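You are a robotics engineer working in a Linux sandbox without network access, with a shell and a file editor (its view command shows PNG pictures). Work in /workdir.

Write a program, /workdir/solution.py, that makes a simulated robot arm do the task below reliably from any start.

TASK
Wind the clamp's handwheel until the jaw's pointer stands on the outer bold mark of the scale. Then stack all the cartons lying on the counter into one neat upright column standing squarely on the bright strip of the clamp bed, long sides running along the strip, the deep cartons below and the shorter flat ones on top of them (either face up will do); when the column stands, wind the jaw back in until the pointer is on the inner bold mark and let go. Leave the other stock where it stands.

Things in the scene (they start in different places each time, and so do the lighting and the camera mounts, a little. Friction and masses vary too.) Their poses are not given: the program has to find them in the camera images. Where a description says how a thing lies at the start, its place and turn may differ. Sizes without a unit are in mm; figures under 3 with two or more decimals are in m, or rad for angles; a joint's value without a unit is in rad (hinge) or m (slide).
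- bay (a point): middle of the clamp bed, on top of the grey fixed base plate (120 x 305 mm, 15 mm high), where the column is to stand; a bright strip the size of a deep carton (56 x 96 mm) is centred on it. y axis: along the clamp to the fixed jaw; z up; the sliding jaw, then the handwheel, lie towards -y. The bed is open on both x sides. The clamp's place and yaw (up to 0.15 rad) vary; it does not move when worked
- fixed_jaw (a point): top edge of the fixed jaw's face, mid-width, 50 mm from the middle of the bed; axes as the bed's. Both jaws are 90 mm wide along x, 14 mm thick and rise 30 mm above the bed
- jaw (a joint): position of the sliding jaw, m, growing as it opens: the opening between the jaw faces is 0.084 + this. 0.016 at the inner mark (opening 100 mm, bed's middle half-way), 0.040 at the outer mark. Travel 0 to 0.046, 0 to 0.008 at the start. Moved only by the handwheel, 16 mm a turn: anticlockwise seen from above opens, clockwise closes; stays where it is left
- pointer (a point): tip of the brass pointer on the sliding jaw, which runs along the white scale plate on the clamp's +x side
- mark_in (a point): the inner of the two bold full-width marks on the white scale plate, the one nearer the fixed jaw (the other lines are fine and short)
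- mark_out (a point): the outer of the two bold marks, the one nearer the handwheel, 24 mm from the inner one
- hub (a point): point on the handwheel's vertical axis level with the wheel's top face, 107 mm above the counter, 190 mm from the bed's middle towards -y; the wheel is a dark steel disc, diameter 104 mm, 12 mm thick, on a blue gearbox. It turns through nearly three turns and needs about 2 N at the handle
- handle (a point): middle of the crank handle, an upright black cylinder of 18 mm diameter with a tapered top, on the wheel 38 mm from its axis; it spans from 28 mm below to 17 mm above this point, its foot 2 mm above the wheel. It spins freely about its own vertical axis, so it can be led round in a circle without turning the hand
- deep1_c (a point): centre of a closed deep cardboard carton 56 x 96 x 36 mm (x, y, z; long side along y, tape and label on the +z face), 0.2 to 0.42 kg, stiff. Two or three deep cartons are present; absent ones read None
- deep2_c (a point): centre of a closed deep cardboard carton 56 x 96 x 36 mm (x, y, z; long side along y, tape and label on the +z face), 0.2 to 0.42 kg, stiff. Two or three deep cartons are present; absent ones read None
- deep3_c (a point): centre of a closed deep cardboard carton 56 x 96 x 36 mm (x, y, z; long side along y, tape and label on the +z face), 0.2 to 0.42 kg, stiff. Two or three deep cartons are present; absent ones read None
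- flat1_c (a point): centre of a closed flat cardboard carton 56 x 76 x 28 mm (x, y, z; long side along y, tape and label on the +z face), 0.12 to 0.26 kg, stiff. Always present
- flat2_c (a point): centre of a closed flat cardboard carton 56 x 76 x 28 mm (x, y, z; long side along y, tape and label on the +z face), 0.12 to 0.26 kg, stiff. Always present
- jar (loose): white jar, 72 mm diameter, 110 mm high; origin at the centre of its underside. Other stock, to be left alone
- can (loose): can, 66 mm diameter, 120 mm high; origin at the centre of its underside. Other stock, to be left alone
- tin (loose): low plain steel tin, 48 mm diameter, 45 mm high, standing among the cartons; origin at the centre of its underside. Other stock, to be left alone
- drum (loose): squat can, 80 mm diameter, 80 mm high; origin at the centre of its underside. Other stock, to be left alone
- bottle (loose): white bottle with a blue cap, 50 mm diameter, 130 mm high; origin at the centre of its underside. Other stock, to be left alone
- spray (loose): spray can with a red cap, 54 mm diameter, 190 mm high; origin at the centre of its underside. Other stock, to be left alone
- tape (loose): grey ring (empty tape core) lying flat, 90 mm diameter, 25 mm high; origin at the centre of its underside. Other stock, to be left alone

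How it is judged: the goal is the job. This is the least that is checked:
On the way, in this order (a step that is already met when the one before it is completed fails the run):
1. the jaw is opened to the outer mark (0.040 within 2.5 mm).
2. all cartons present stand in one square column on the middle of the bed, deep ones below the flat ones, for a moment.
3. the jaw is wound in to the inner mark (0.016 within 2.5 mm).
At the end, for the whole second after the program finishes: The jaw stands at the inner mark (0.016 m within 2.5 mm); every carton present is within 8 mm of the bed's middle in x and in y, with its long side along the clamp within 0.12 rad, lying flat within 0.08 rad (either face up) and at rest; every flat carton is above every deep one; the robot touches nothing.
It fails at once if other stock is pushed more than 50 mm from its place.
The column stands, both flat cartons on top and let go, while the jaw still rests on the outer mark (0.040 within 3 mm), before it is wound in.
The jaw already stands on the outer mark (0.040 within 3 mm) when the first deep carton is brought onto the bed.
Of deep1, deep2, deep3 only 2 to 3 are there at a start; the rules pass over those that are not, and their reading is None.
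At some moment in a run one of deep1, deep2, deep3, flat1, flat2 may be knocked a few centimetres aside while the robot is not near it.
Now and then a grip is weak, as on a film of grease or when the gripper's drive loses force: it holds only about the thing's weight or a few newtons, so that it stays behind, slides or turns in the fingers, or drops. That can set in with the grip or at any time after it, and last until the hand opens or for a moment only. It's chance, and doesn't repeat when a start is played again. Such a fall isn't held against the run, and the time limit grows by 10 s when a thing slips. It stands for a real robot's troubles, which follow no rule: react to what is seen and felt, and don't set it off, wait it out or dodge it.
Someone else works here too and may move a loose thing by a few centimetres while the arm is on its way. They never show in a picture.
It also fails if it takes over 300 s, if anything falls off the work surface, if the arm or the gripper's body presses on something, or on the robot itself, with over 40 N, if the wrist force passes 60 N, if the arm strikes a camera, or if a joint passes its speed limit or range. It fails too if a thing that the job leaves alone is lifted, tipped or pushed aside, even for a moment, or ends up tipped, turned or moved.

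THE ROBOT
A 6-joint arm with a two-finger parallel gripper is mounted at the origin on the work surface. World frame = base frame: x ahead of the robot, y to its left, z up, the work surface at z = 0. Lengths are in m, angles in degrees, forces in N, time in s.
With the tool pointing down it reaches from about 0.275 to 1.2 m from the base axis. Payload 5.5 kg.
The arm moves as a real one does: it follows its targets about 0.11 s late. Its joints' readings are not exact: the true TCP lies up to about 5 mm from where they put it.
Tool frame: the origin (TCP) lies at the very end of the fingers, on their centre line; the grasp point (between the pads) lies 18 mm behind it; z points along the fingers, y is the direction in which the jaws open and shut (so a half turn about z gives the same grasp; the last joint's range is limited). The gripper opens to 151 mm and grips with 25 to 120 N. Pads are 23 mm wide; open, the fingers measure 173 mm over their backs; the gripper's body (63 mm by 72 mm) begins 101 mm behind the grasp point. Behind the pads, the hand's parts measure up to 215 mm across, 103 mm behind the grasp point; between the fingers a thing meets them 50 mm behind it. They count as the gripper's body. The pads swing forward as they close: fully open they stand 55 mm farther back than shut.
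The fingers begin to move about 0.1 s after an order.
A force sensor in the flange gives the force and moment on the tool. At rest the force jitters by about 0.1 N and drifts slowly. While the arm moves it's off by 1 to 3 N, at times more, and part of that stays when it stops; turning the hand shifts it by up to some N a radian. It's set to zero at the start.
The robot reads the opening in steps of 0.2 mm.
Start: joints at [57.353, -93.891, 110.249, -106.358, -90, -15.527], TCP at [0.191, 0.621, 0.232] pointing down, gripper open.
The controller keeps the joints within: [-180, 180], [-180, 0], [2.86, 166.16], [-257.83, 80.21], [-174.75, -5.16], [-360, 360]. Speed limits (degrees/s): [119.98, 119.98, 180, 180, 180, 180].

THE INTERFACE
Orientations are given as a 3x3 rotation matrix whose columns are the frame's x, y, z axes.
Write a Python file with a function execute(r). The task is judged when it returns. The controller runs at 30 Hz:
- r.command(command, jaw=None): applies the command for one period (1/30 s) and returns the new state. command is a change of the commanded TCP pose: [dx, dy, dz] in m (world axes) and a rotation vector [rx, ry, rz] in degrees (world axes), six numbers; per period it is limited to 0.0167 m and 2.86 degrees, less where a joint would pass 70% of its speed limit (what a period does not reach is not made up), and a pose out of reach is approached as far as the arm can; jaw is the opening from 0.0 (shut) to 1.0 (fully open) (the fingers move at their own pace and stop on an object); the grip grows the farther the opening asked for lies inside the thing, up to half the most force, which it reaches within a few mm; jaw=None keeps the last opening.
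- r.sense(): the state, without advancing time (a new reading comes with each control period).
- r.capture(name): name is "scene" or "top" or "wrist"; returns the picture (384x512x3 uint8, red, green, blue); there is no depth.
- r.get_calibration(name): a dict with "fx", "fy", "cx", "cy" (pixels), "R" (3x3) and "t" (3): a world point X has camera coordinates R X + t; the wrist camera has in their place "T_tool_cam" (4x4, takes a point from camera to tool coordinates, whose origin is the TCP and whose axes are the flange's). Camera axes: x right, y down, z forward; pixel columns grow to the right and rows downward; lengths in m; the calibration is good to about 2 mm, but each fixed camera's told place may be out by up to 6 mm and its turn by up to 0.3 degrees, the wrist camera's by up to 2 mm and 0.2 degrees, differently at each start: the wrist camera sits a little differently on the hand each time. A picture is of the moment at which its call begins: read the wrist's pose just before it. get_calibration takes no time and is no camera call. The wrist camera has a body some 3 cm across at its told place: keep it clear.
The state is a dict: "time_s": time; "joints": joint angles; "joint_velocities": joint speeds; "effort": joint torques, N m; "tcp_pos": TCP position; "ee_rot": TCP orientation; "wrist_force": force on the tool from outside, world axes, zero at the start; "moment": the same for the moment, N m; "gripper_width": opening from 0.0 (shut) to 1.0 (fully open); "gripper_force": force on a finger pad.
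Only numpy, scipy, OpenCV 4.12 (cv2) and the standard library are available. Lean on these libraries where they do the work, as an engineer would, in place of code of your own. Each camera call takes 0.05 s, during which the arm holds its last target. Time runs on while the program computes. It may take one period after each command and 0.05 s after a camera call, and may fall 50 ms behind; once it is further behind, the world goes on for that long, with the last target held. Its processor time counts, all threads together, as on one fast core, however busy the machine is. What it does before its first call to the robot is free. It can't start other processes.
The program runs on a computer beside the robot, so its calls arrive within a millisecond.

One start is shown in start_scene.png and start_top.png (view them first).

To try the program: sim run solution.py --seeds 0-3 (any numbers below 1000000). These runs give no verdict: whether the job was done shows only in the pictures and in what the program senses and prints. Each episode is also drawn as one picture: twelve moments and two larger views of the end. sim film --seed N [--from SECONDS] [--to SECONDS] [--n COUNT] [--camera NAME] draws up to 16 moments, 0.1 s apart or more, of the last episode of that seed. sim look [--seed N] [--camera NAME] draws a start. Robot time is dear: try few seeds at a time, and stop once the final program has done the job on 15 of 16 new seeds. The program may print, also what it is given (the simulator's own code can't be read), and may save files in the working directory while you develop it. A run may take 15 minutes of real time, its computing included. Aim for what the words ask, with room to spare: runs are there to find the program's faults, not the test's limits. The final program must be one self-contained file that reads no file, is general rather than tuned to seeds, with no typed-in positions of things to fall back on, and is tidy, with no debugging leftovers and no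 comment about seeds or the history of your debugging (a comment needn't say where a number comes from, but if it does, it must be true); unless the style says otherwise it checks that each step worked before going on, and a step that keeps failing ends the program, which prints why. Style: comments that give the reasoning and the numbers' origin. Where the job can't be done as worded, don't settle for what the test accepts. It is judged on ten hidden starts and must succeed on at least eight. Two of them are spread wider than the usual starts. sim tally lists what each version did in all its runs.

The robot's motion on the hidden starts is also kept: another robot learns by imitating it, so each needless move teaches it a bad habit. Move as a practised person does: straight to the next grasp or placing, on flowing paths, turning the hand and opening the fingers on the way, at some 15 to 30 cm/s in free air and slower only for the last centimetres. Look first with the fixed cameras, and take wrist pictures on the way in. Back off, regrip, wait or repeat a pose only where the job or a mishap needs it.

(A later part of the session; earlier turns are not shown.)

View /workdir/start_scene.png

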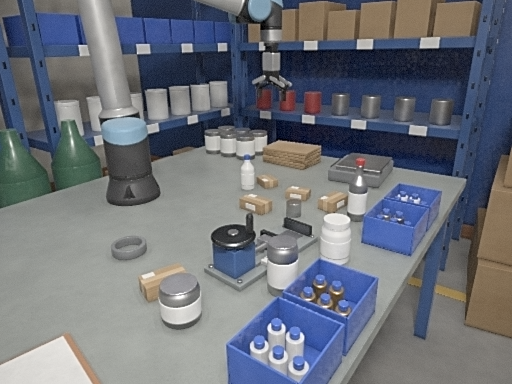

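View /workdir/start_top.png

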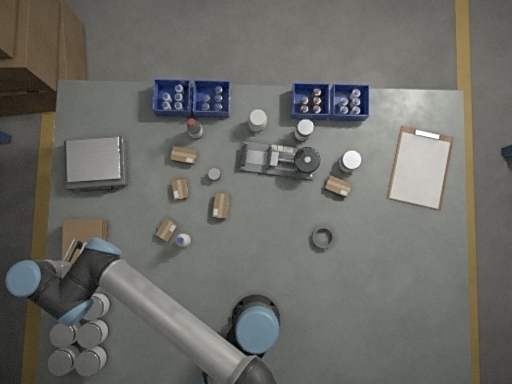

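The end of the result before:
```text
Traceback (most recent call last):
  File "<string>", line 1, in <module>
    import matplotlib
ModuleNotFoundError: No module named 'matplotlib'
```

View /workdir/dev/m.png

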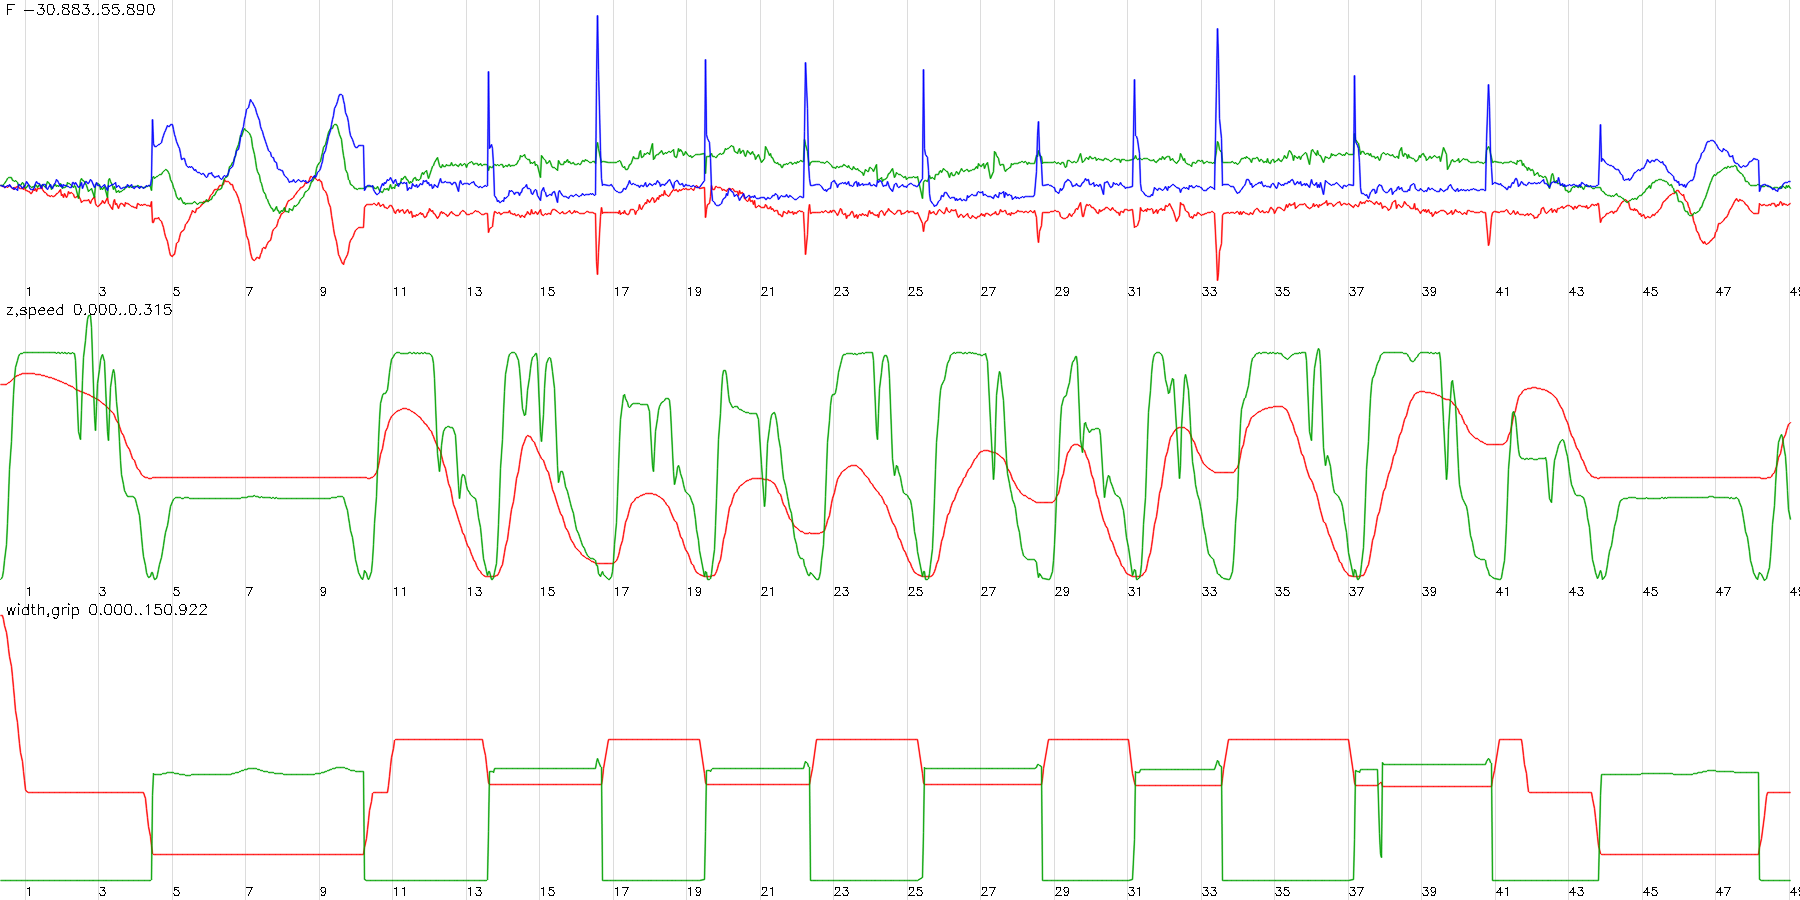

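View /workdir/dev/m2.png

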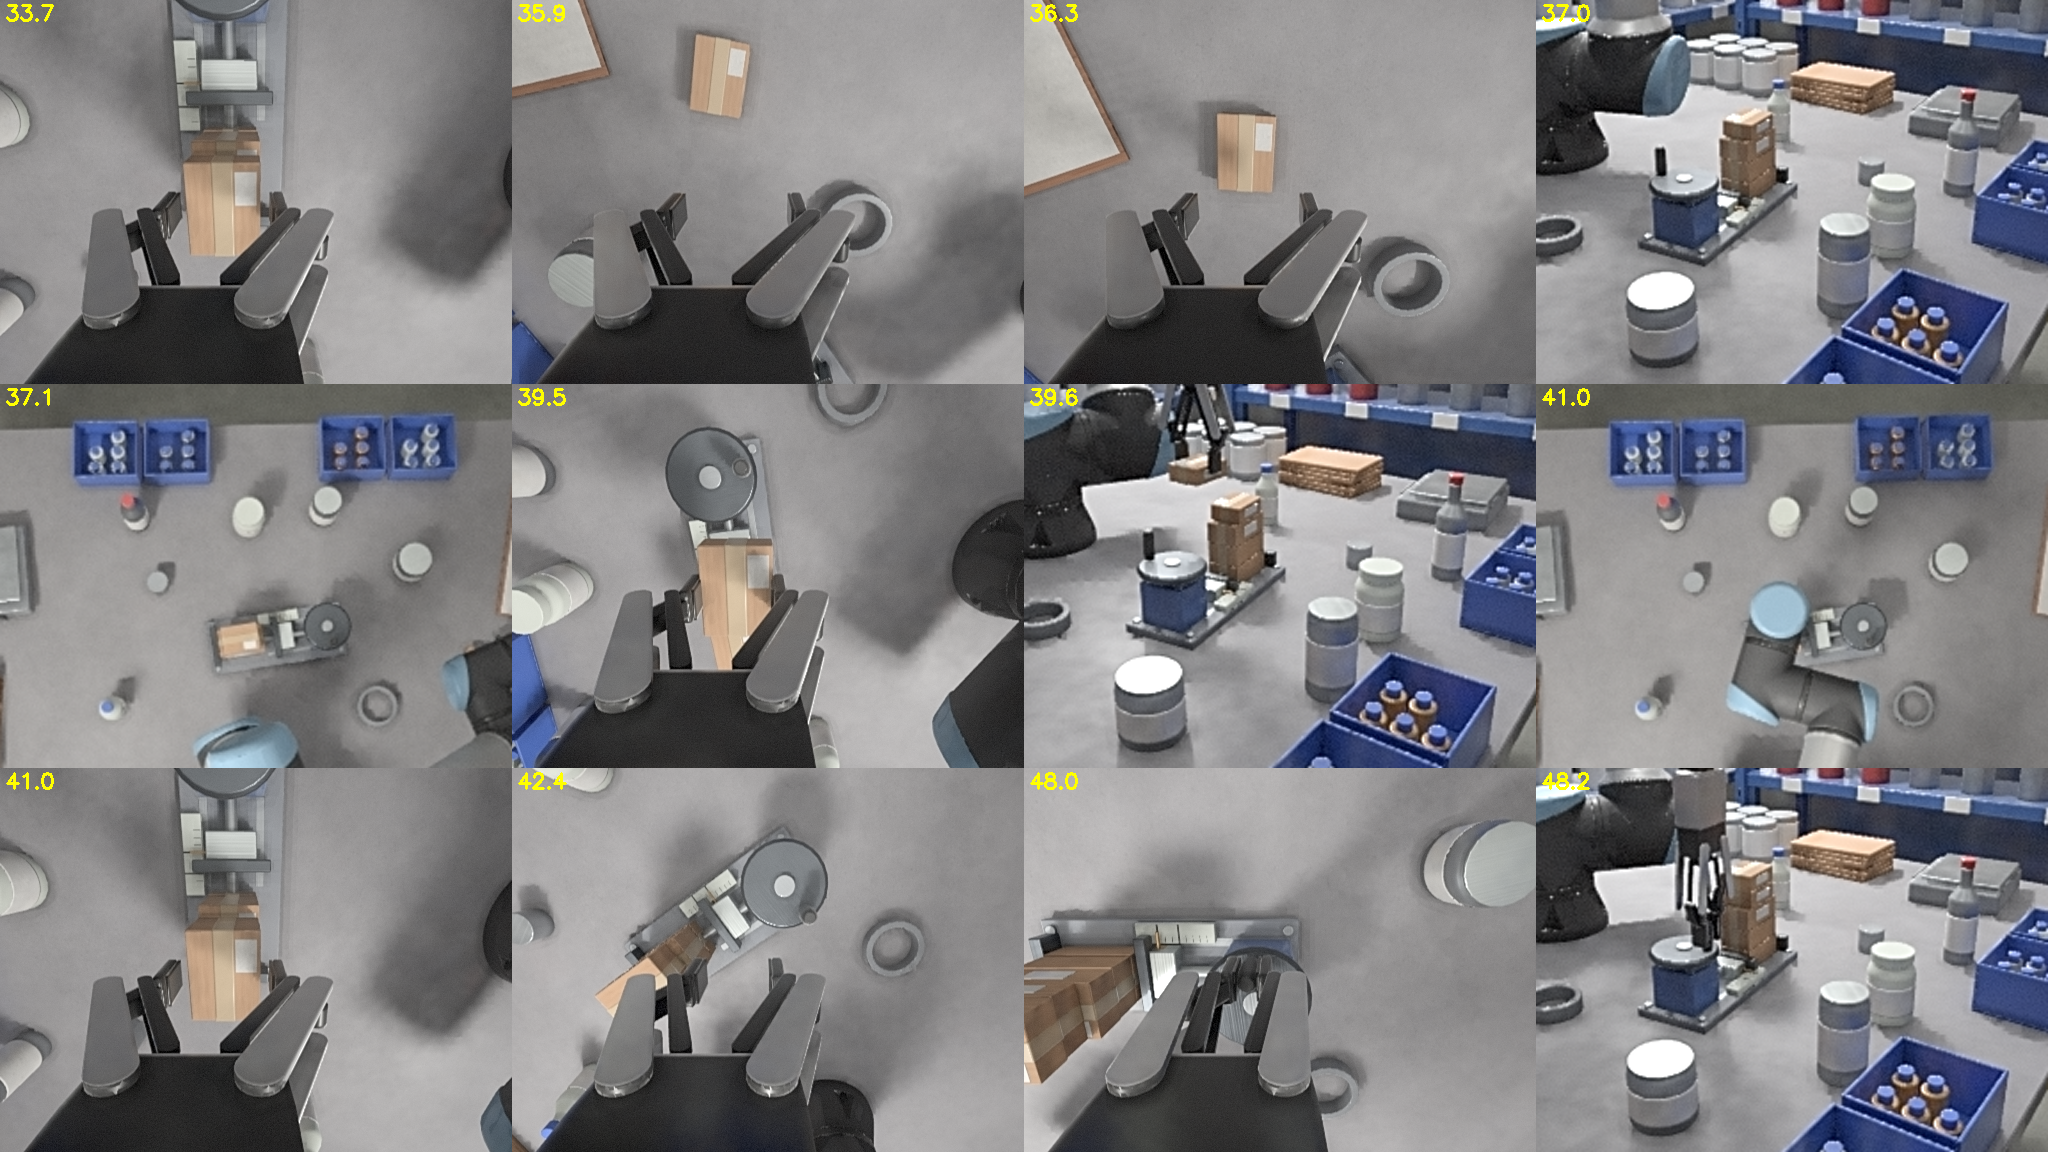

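```bash
cd /workdir; python3 - <<'E'
import pickle,numpy as np
np.set_printoptions(precision=1,suppress=True,linewidth=160)
cal,ev=pickle.load(open('dev/logs/s1.pkl','rb'))
M=[e for e in ev if e[0]=='m'];C=M[0][1]['tcp_pos']+np.cumsum([e[2][:3] for e in M],0)
for a,b,k in((13.4,13.9,1),(16.3,16.8,1),(22.05,22.3,1),(28.4,28.6,1),(33.25,33.5,1),(40.65,40.9,1),(4.3,8,3)):
    for e,c in list(zip(M,C))[::k]:
        s=e[1]
        if a<s['time_s']<b:print('%.2f'%s['time_s'],s['tcp_pos']*1e3,(c-s['tcp_pos'])*1e3,s['wrist_force'],'%.1f %.0f'%(s['gripper_width']*151,s['gripper_force']))
    print()
E
sim film --seed 1 --from 44.0 --to 44.7 --n 4 --camera wrist
```

```text
13.41 [371.8 251.5   8.1] [ 0.2  0.  -3.5] [-9.3  6.5 -0.7] 79.9 0
13.44 [371.8 251.5   6.6] [ 0.2  0.1 -2.4] [-9.6  6.6 -0.6] 79.9 0
13.47 [371.8 251.5   5.6] [ 0.2  0.1 -1.4] [-9.3  6.8 -0.3] 76.1 0
13.51 [371.8 251.5   4.9] [ 0.2  0.1 -0.8] [-9.2  7.1  0.1] 71.0 0
13.54 [371.8 251.5   4.5] [ 0.2  0.  -0.4] [-9.1  7.  -0.1] 65.7 0
13.57 [371.8 251.5   4.3] [ 0.2  0.1 -0.1] [-9.1  6.7  0.2] 60.4 0
13.61 [371.8 251.5   4.1] [ 0.2  0.1 -0. ] [-15.2   5.1  37.3] 55.3 27
13.64 [372.4 251.7   4.6] [-0.4 -0.1 -0.4] [-14.1   6.2  12.3] 54.4 62
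13.68 [372.4 251.7   4.5] [-0.4 -0.1 -0.3] [-13.8   5.8  13.5] 54.4 62
13.71 [372.4 251.7   4.5] [-0.4 -0.1 -0. ] [-13.3   5.9  12.1] 54.4 62
13.74 [372.3 251.7   4.6] [-0.4 -0.1  0.7] [-10.5   6.6   6.8] 54.4 61
13.78 [372.2 251.7   4.7] [-0.3 -0.1  2.2] [-8.4  6.8 -3.2] 54.2 63
13.81 [371.9 251.6   5. ] [0.1 0.  4.6] [-8.9  6.5 -4.3] 54.2 63
13.84 [371.6 251.5   5.8] [0.4 0.1 7.5] [-9.1  6.8 -5.2] 54.2 63
13.88 [371.4 251.5   7.5] [ 0.6  0.1 11. ] [-8.7  6.7 -4.9] 54.2 63

16.31 [433.2  59.7  25.3] [ 0.3  0.2 -2.5] [-8.6  8.2 -2.9] 54.2 63
16.34 [433.2  59.8  24.3] [ 0.3  0.1 -2.4] [-8.8  7.6 -2.7] 54.2 63
16.38 [433.2  59.9  23.5] [ 0.3 -0.  -2.4] [-8.7  7.5 -2.5] 54.2 63
16.41 [433.2  59.9  22.6] [ 0.3 -0.  -2.3] [-8.7  7.6 -2.8] 54.2 63
16.44 [433.2  59.9  21.8] [ 0.3 -0.1 -2.3] [-8.8  7.8 -2.6] 54.2 63
16.48 [433.2  59.9  20.9] [ 0.3 -0.1 -2.3] [-9.1  7.8 -3.2] 54.2 63
16.51 [433.2  59.9  20.1] [ 0.3 -0.1 -2.3] [-9.1  7.4 -3. ] 54.2 63
16.54 [433.3  59.9  19.4] [ 0.2 -0.1 -2.4] [-24.7  11.9  34.1] 54.2 67
16.57 [433.9  59.8  19.2] [-0.6  0.2  0.1] [-28.9  14.1  55.9] 54.2 69
16.61 [434.4  59.7  19.4] [-1.1  0.3 -0.1] [-21.8  12.3  38.2] 54.2 67
16.64 [434.2  59.7  19.6] [-1.   0.2 -0.2] [-10.1   8.9  11.4] 54.2 65
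16.68 [434.2  59.7  19.7] [-0.9  0.2 -0.3] [-7.1  7.5  2.3] 54.2 64
16.71 [433.7  59.8  19.5] [-0.5  0.1 -0.2] [-9.2  7.9 -0.1] 58.0 0
16.74 [433.5  59.9  19.4] [-0.2  0.  -0.1] [-8.9  8.   0.4] 63.3 0

22.07 [433.   60.6  59.2] [ 0.5 -0.1 -2.3] [-8.2  7.8 -3.5] 54.2 64
22.11 [433.   60.6  58.3] [ 0.4 -0.1 -2.3] [-8.5  8.1 -3.6] 54.2 64
22.14 [433.   60.5  57.4] [ 0.4 -0.1 -2.2] [-8.5  8.1 -3.9] 54.2 64
22.18 [433.   60.5  56.6] [ 0.4 -0.1 -2.2] [-8.7  8.  -3.9] 54.2 64
22.21 [433.1  60.6  55.8] [ 0.3 -0.1 -2.3] [-15.3  15.   17.7] 54.2 66
22.24 [433.6  60.5  55.6] [-0.5  0.1  0.2] [-22.5  13.5  40.3] 54.2 68
22.27 [434.1  60.3  55.8] [-1.   0.2  0. ] [-16.   11.3  25.2] 54.2 66

28.41 [433.3  58.9  95. ] [ 0.3 -0.1 -2.2] [-8.6  7.2 -3.7] 54.2 64
28.44 [433.3  58.9  94.2] [ 0.3 -0.1 -2.2] [-8.7  7.3 -3.5] 54.2 64
28.48 [433.3  58.9  93.3] [ 0.3 -0.1 -2.2] [-8.3  7.4 -3. ] 54.2 64
28.51 [433.3  58.9  92.5] [ 0.3 -0.1 -2.2] [-10.3  10.    4.7] 54.2 64
28.54 [433.5  58.9  92. ] [-0.2  0.1  0.6] [-16.    9.6  16.5] 54.2 66
28.57 [433.6  58.8  91.9] [-0.3  0.1  0.6] [-18.5  11.6  20.9] 54.2 66

33.27 [433.3  59.9 130.7] [ 0.2 -0.  -2.5] [-8.5  7.5 -0.7] 53.8 63
33.31 [433.3  59.9 129.8] [ 0.2 -0.  -2.4] [-8.4  7.2 -0.6] 53.8 63
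33.34 [433.3  59.9 129. ] [ 0.1 -0.  -2.4] [-8.8  7.5 -0.8] 53.8 63
33.38 [433.4  59.9 128.1] [ 0.1 -0.  -2.4] [-9.   7.4 -1.2] 53.8 63
33.41 [433.6  59.9 127.7] [-0.1  0.  -2.8] [-22.2  11.5  33.6] 53.8 66
33.44 [433.9  59.8 127.5] [-0.3  0.1  0.1] [-30.9  14.4  51.4] 53.8 68
33.48 [434.1  59.7 127.8] [-0.5  0.1 -0.1] [-28.6  13.8  41.5] 53.8 67

40.67 [433.6  57.9 163.5] [ 0.1 -0.  -2.4] [-8.9  7.3 -1.2] 53.3 66
40.71 [433.6  57.9 162.7] [ 0.1 -0.  -2.4] [-8.9  7.5 -1.5] 53.3 66
40.74 [433.6  57.9 161.8] [ 0.1 -0.  -2.4] [-8.6  7.7 -1.4] 53.3 66
40.77 [433.7  57.9 161.1] [ 0.  -0.  -2.5] [-11.9  11.5  14.6] 53.3 67
40.81 [434.1  57.8 160.9] [-0.4  0.   0.2] [-19.7  12.7  33.2] 53.3 69
40.84 [434.4  57.8 161.1] [-0.7  0.1 -0. ] [-18.4  12.3  25.9] 53.3 68
40.88 [434.2  57.8 161.3] [-0.5  0.1 -0.2] [-14.4  10.6  10.9] 53.3 67

4.36 [ 423.  -112.9  121.2] [ 0.1 -0.1 -0.1] [-6.5 -0.1 -0. ] 30.3 0
4.46 [ 423.4 -113.2  121.5] [-0.3  0.3 -0.4] [-12.1   2.7  21.7] 15.3 48
4.56 [ 423.4 -113.3  121.8] [-0.6 -0.4 -0.7] [-10.7   2.9  12.9] 14.6 60
4.66 [ 423.1 -114.1  121.8] [-1.3 -2.4 -0.7] [-11.1   3.5  13.6] 14.6 60
4.76 [ 422.  -117.   121.8] [-1.4 -4.7 -0.6] [-13.6   4.5  16.3] 14.6 61
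4.86 [ 420.8 -122.1  121.8] [-0.6 -7.1 -0.6] [-18.3   5.1  19.6] 14.6 61
4.96 [ 420.2 -129.7  121.7] [ 1.3 -8.9 -0.6] [-23.    1.9  19.9] 14.6 61
5.06 [ 421.4 -139.1  121.8] [ 3.6 -8.6 -0.6] [-22.5  -1.4  16.9] 14.6 61
5.16 [ 425.1 -148.2  121.8] [ 5.8 -7.3 -0.6] [-18.3  -4.6  12.9] 14.6 60
5.26 [ 430.9 -155.9  121.8] [ 7.7 -5.5 -0.6] [-15.1  -4.4   8.6] 14.6 60
5.36 [ 438.7 -161.9  121.8] [ 8.9 -3.3 -0.7] [-12.6  -6.3   7.8] 14.6 60
5.46 [ 447.6 -165.7  121.8] [ 9.6 -0.8 -0.7] [-10.6  -5.7   6.4] 14.6 60
5.56 [ 457.3 -167.   121.8] [ 9.6  1.7 -0.7] [-8.2 -6.   6. ] 14.6 60
5.66 [ 466.9 -165.9  121.9] [ 9.   4.2 -0.7] [-7.6 -5.8  4.8] 14.6 60
5.76 [ 476.  -162.4  121.8] [ 7.7  6.4 -0.7] [-6.8 -5.4  4. ] 14.6 60
5.86 [ 483.8 -156.7  121.9] [ 5.9  8.2 -0.7] [-5.3 -5.7  3.9] 14.6 60
5.96 [ 490.  -149.2  121.9] [ 3.7  9.6 -0.7] [-4.9 -5.1  2.9] 14.6 60
6.06 [ 494.  -140.4  121.9] [ 1.2 10.3 -0.7] [-2.7 -4.6  4.3] 14.6 60
6.16 [ 495.7 -130.9  121.9] [-1.4 10.4 -0.7] [-1.2 -3.1  2.8] 14.6 60
6.26 [ 494.9 -121.2  121.9] [-3.9  9.8 -0.7] [-0.5 -1.4  3.3] 14.6 60
6.36 [ 491.7 -112.1  121.9] [-6.3  8.5 -0.7] [0.5 0.5 2.5] 14.6 60
6.46 [ 486.2 -104.1  121.9] [-8.3  6.7 -0.7] [1.3 2.6 3. ] 14.6 60
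6.56 [478.9 -97.8 121.9] [-9.8  4.4 -0.7] [0.9 6.2 5.1] 14.6 60
6.66 [470.1 -93.6 121.9] [-10.6   1.7  -0.7] [-0.8  8.   7.2] 14.6 61
6.76 [460.6 -91.8 121.8] [-10.7  -1.1  -0.7] [-2.5 11.8 11.4] 14.6 61
6.86 [450.9 -92.5 121.8] [-10.1  -3.7  -0.6] [-6.2 16.6 15.7] 14.6 62
6.96 [441.6 -95.6 121.8] [-8.8 -6.1 -0.6] [-12.9  18.6  21.7] 14.6 63
7.06 [ 433.4 -101.   121.7] [-7.  -7.9 -0.5] [-17.9  17.4  25.6] 14.6 63
7.16 [ 426.8 -108.4  121.7] [-4.7 -9.1 -0.5] [-23.3  15.4  27.6] 14.6 64
7.26 [ 422.3 -117.3  121.7] [-2.2 -9.6 -0.6] [-24.3   8.3  25.4] 14.6 63
7.36 [ 420.2 -127.   121.8] [ 0.5 -9.6 -0.6] [-23.8   3.3  21.4] 14.6 63
7.46 [ 420.8 -136.8  121.8] [ 3.1 -8.9 -0.6] [-20.7  -0.6  17.9] 14.6 62
7.56 [ 424.  -146.1  121.8] [ 5.5 -7.6 -0.6] [-19.6  -4.   13.6] 14.6 62
7.66 [ 429.5 -154.2  121.8] [ 7.4 -5.8 -0.7] [-17.8  -6.8  11. ] 14.6 61
7.76 [ 436.8 -160.6  121.9] [ 8.7 -3.6 -0.7] [-14.3  -8.4   9.2] 14.6 61
7.86 [ 445.6 -164.9  121.9] [ 9.5 -1.2 -0.7] [-12.3  -8.    5.7] 14.6 61
7.96 [ 455.1 -166.8  121.9] [ 9.7  1.4 -0.7] [-9.1 -8.   4.8] 14.6 60

picture: /workdir/pics/part_0_1.png
```

View /workdir/pics/part_0_1.png

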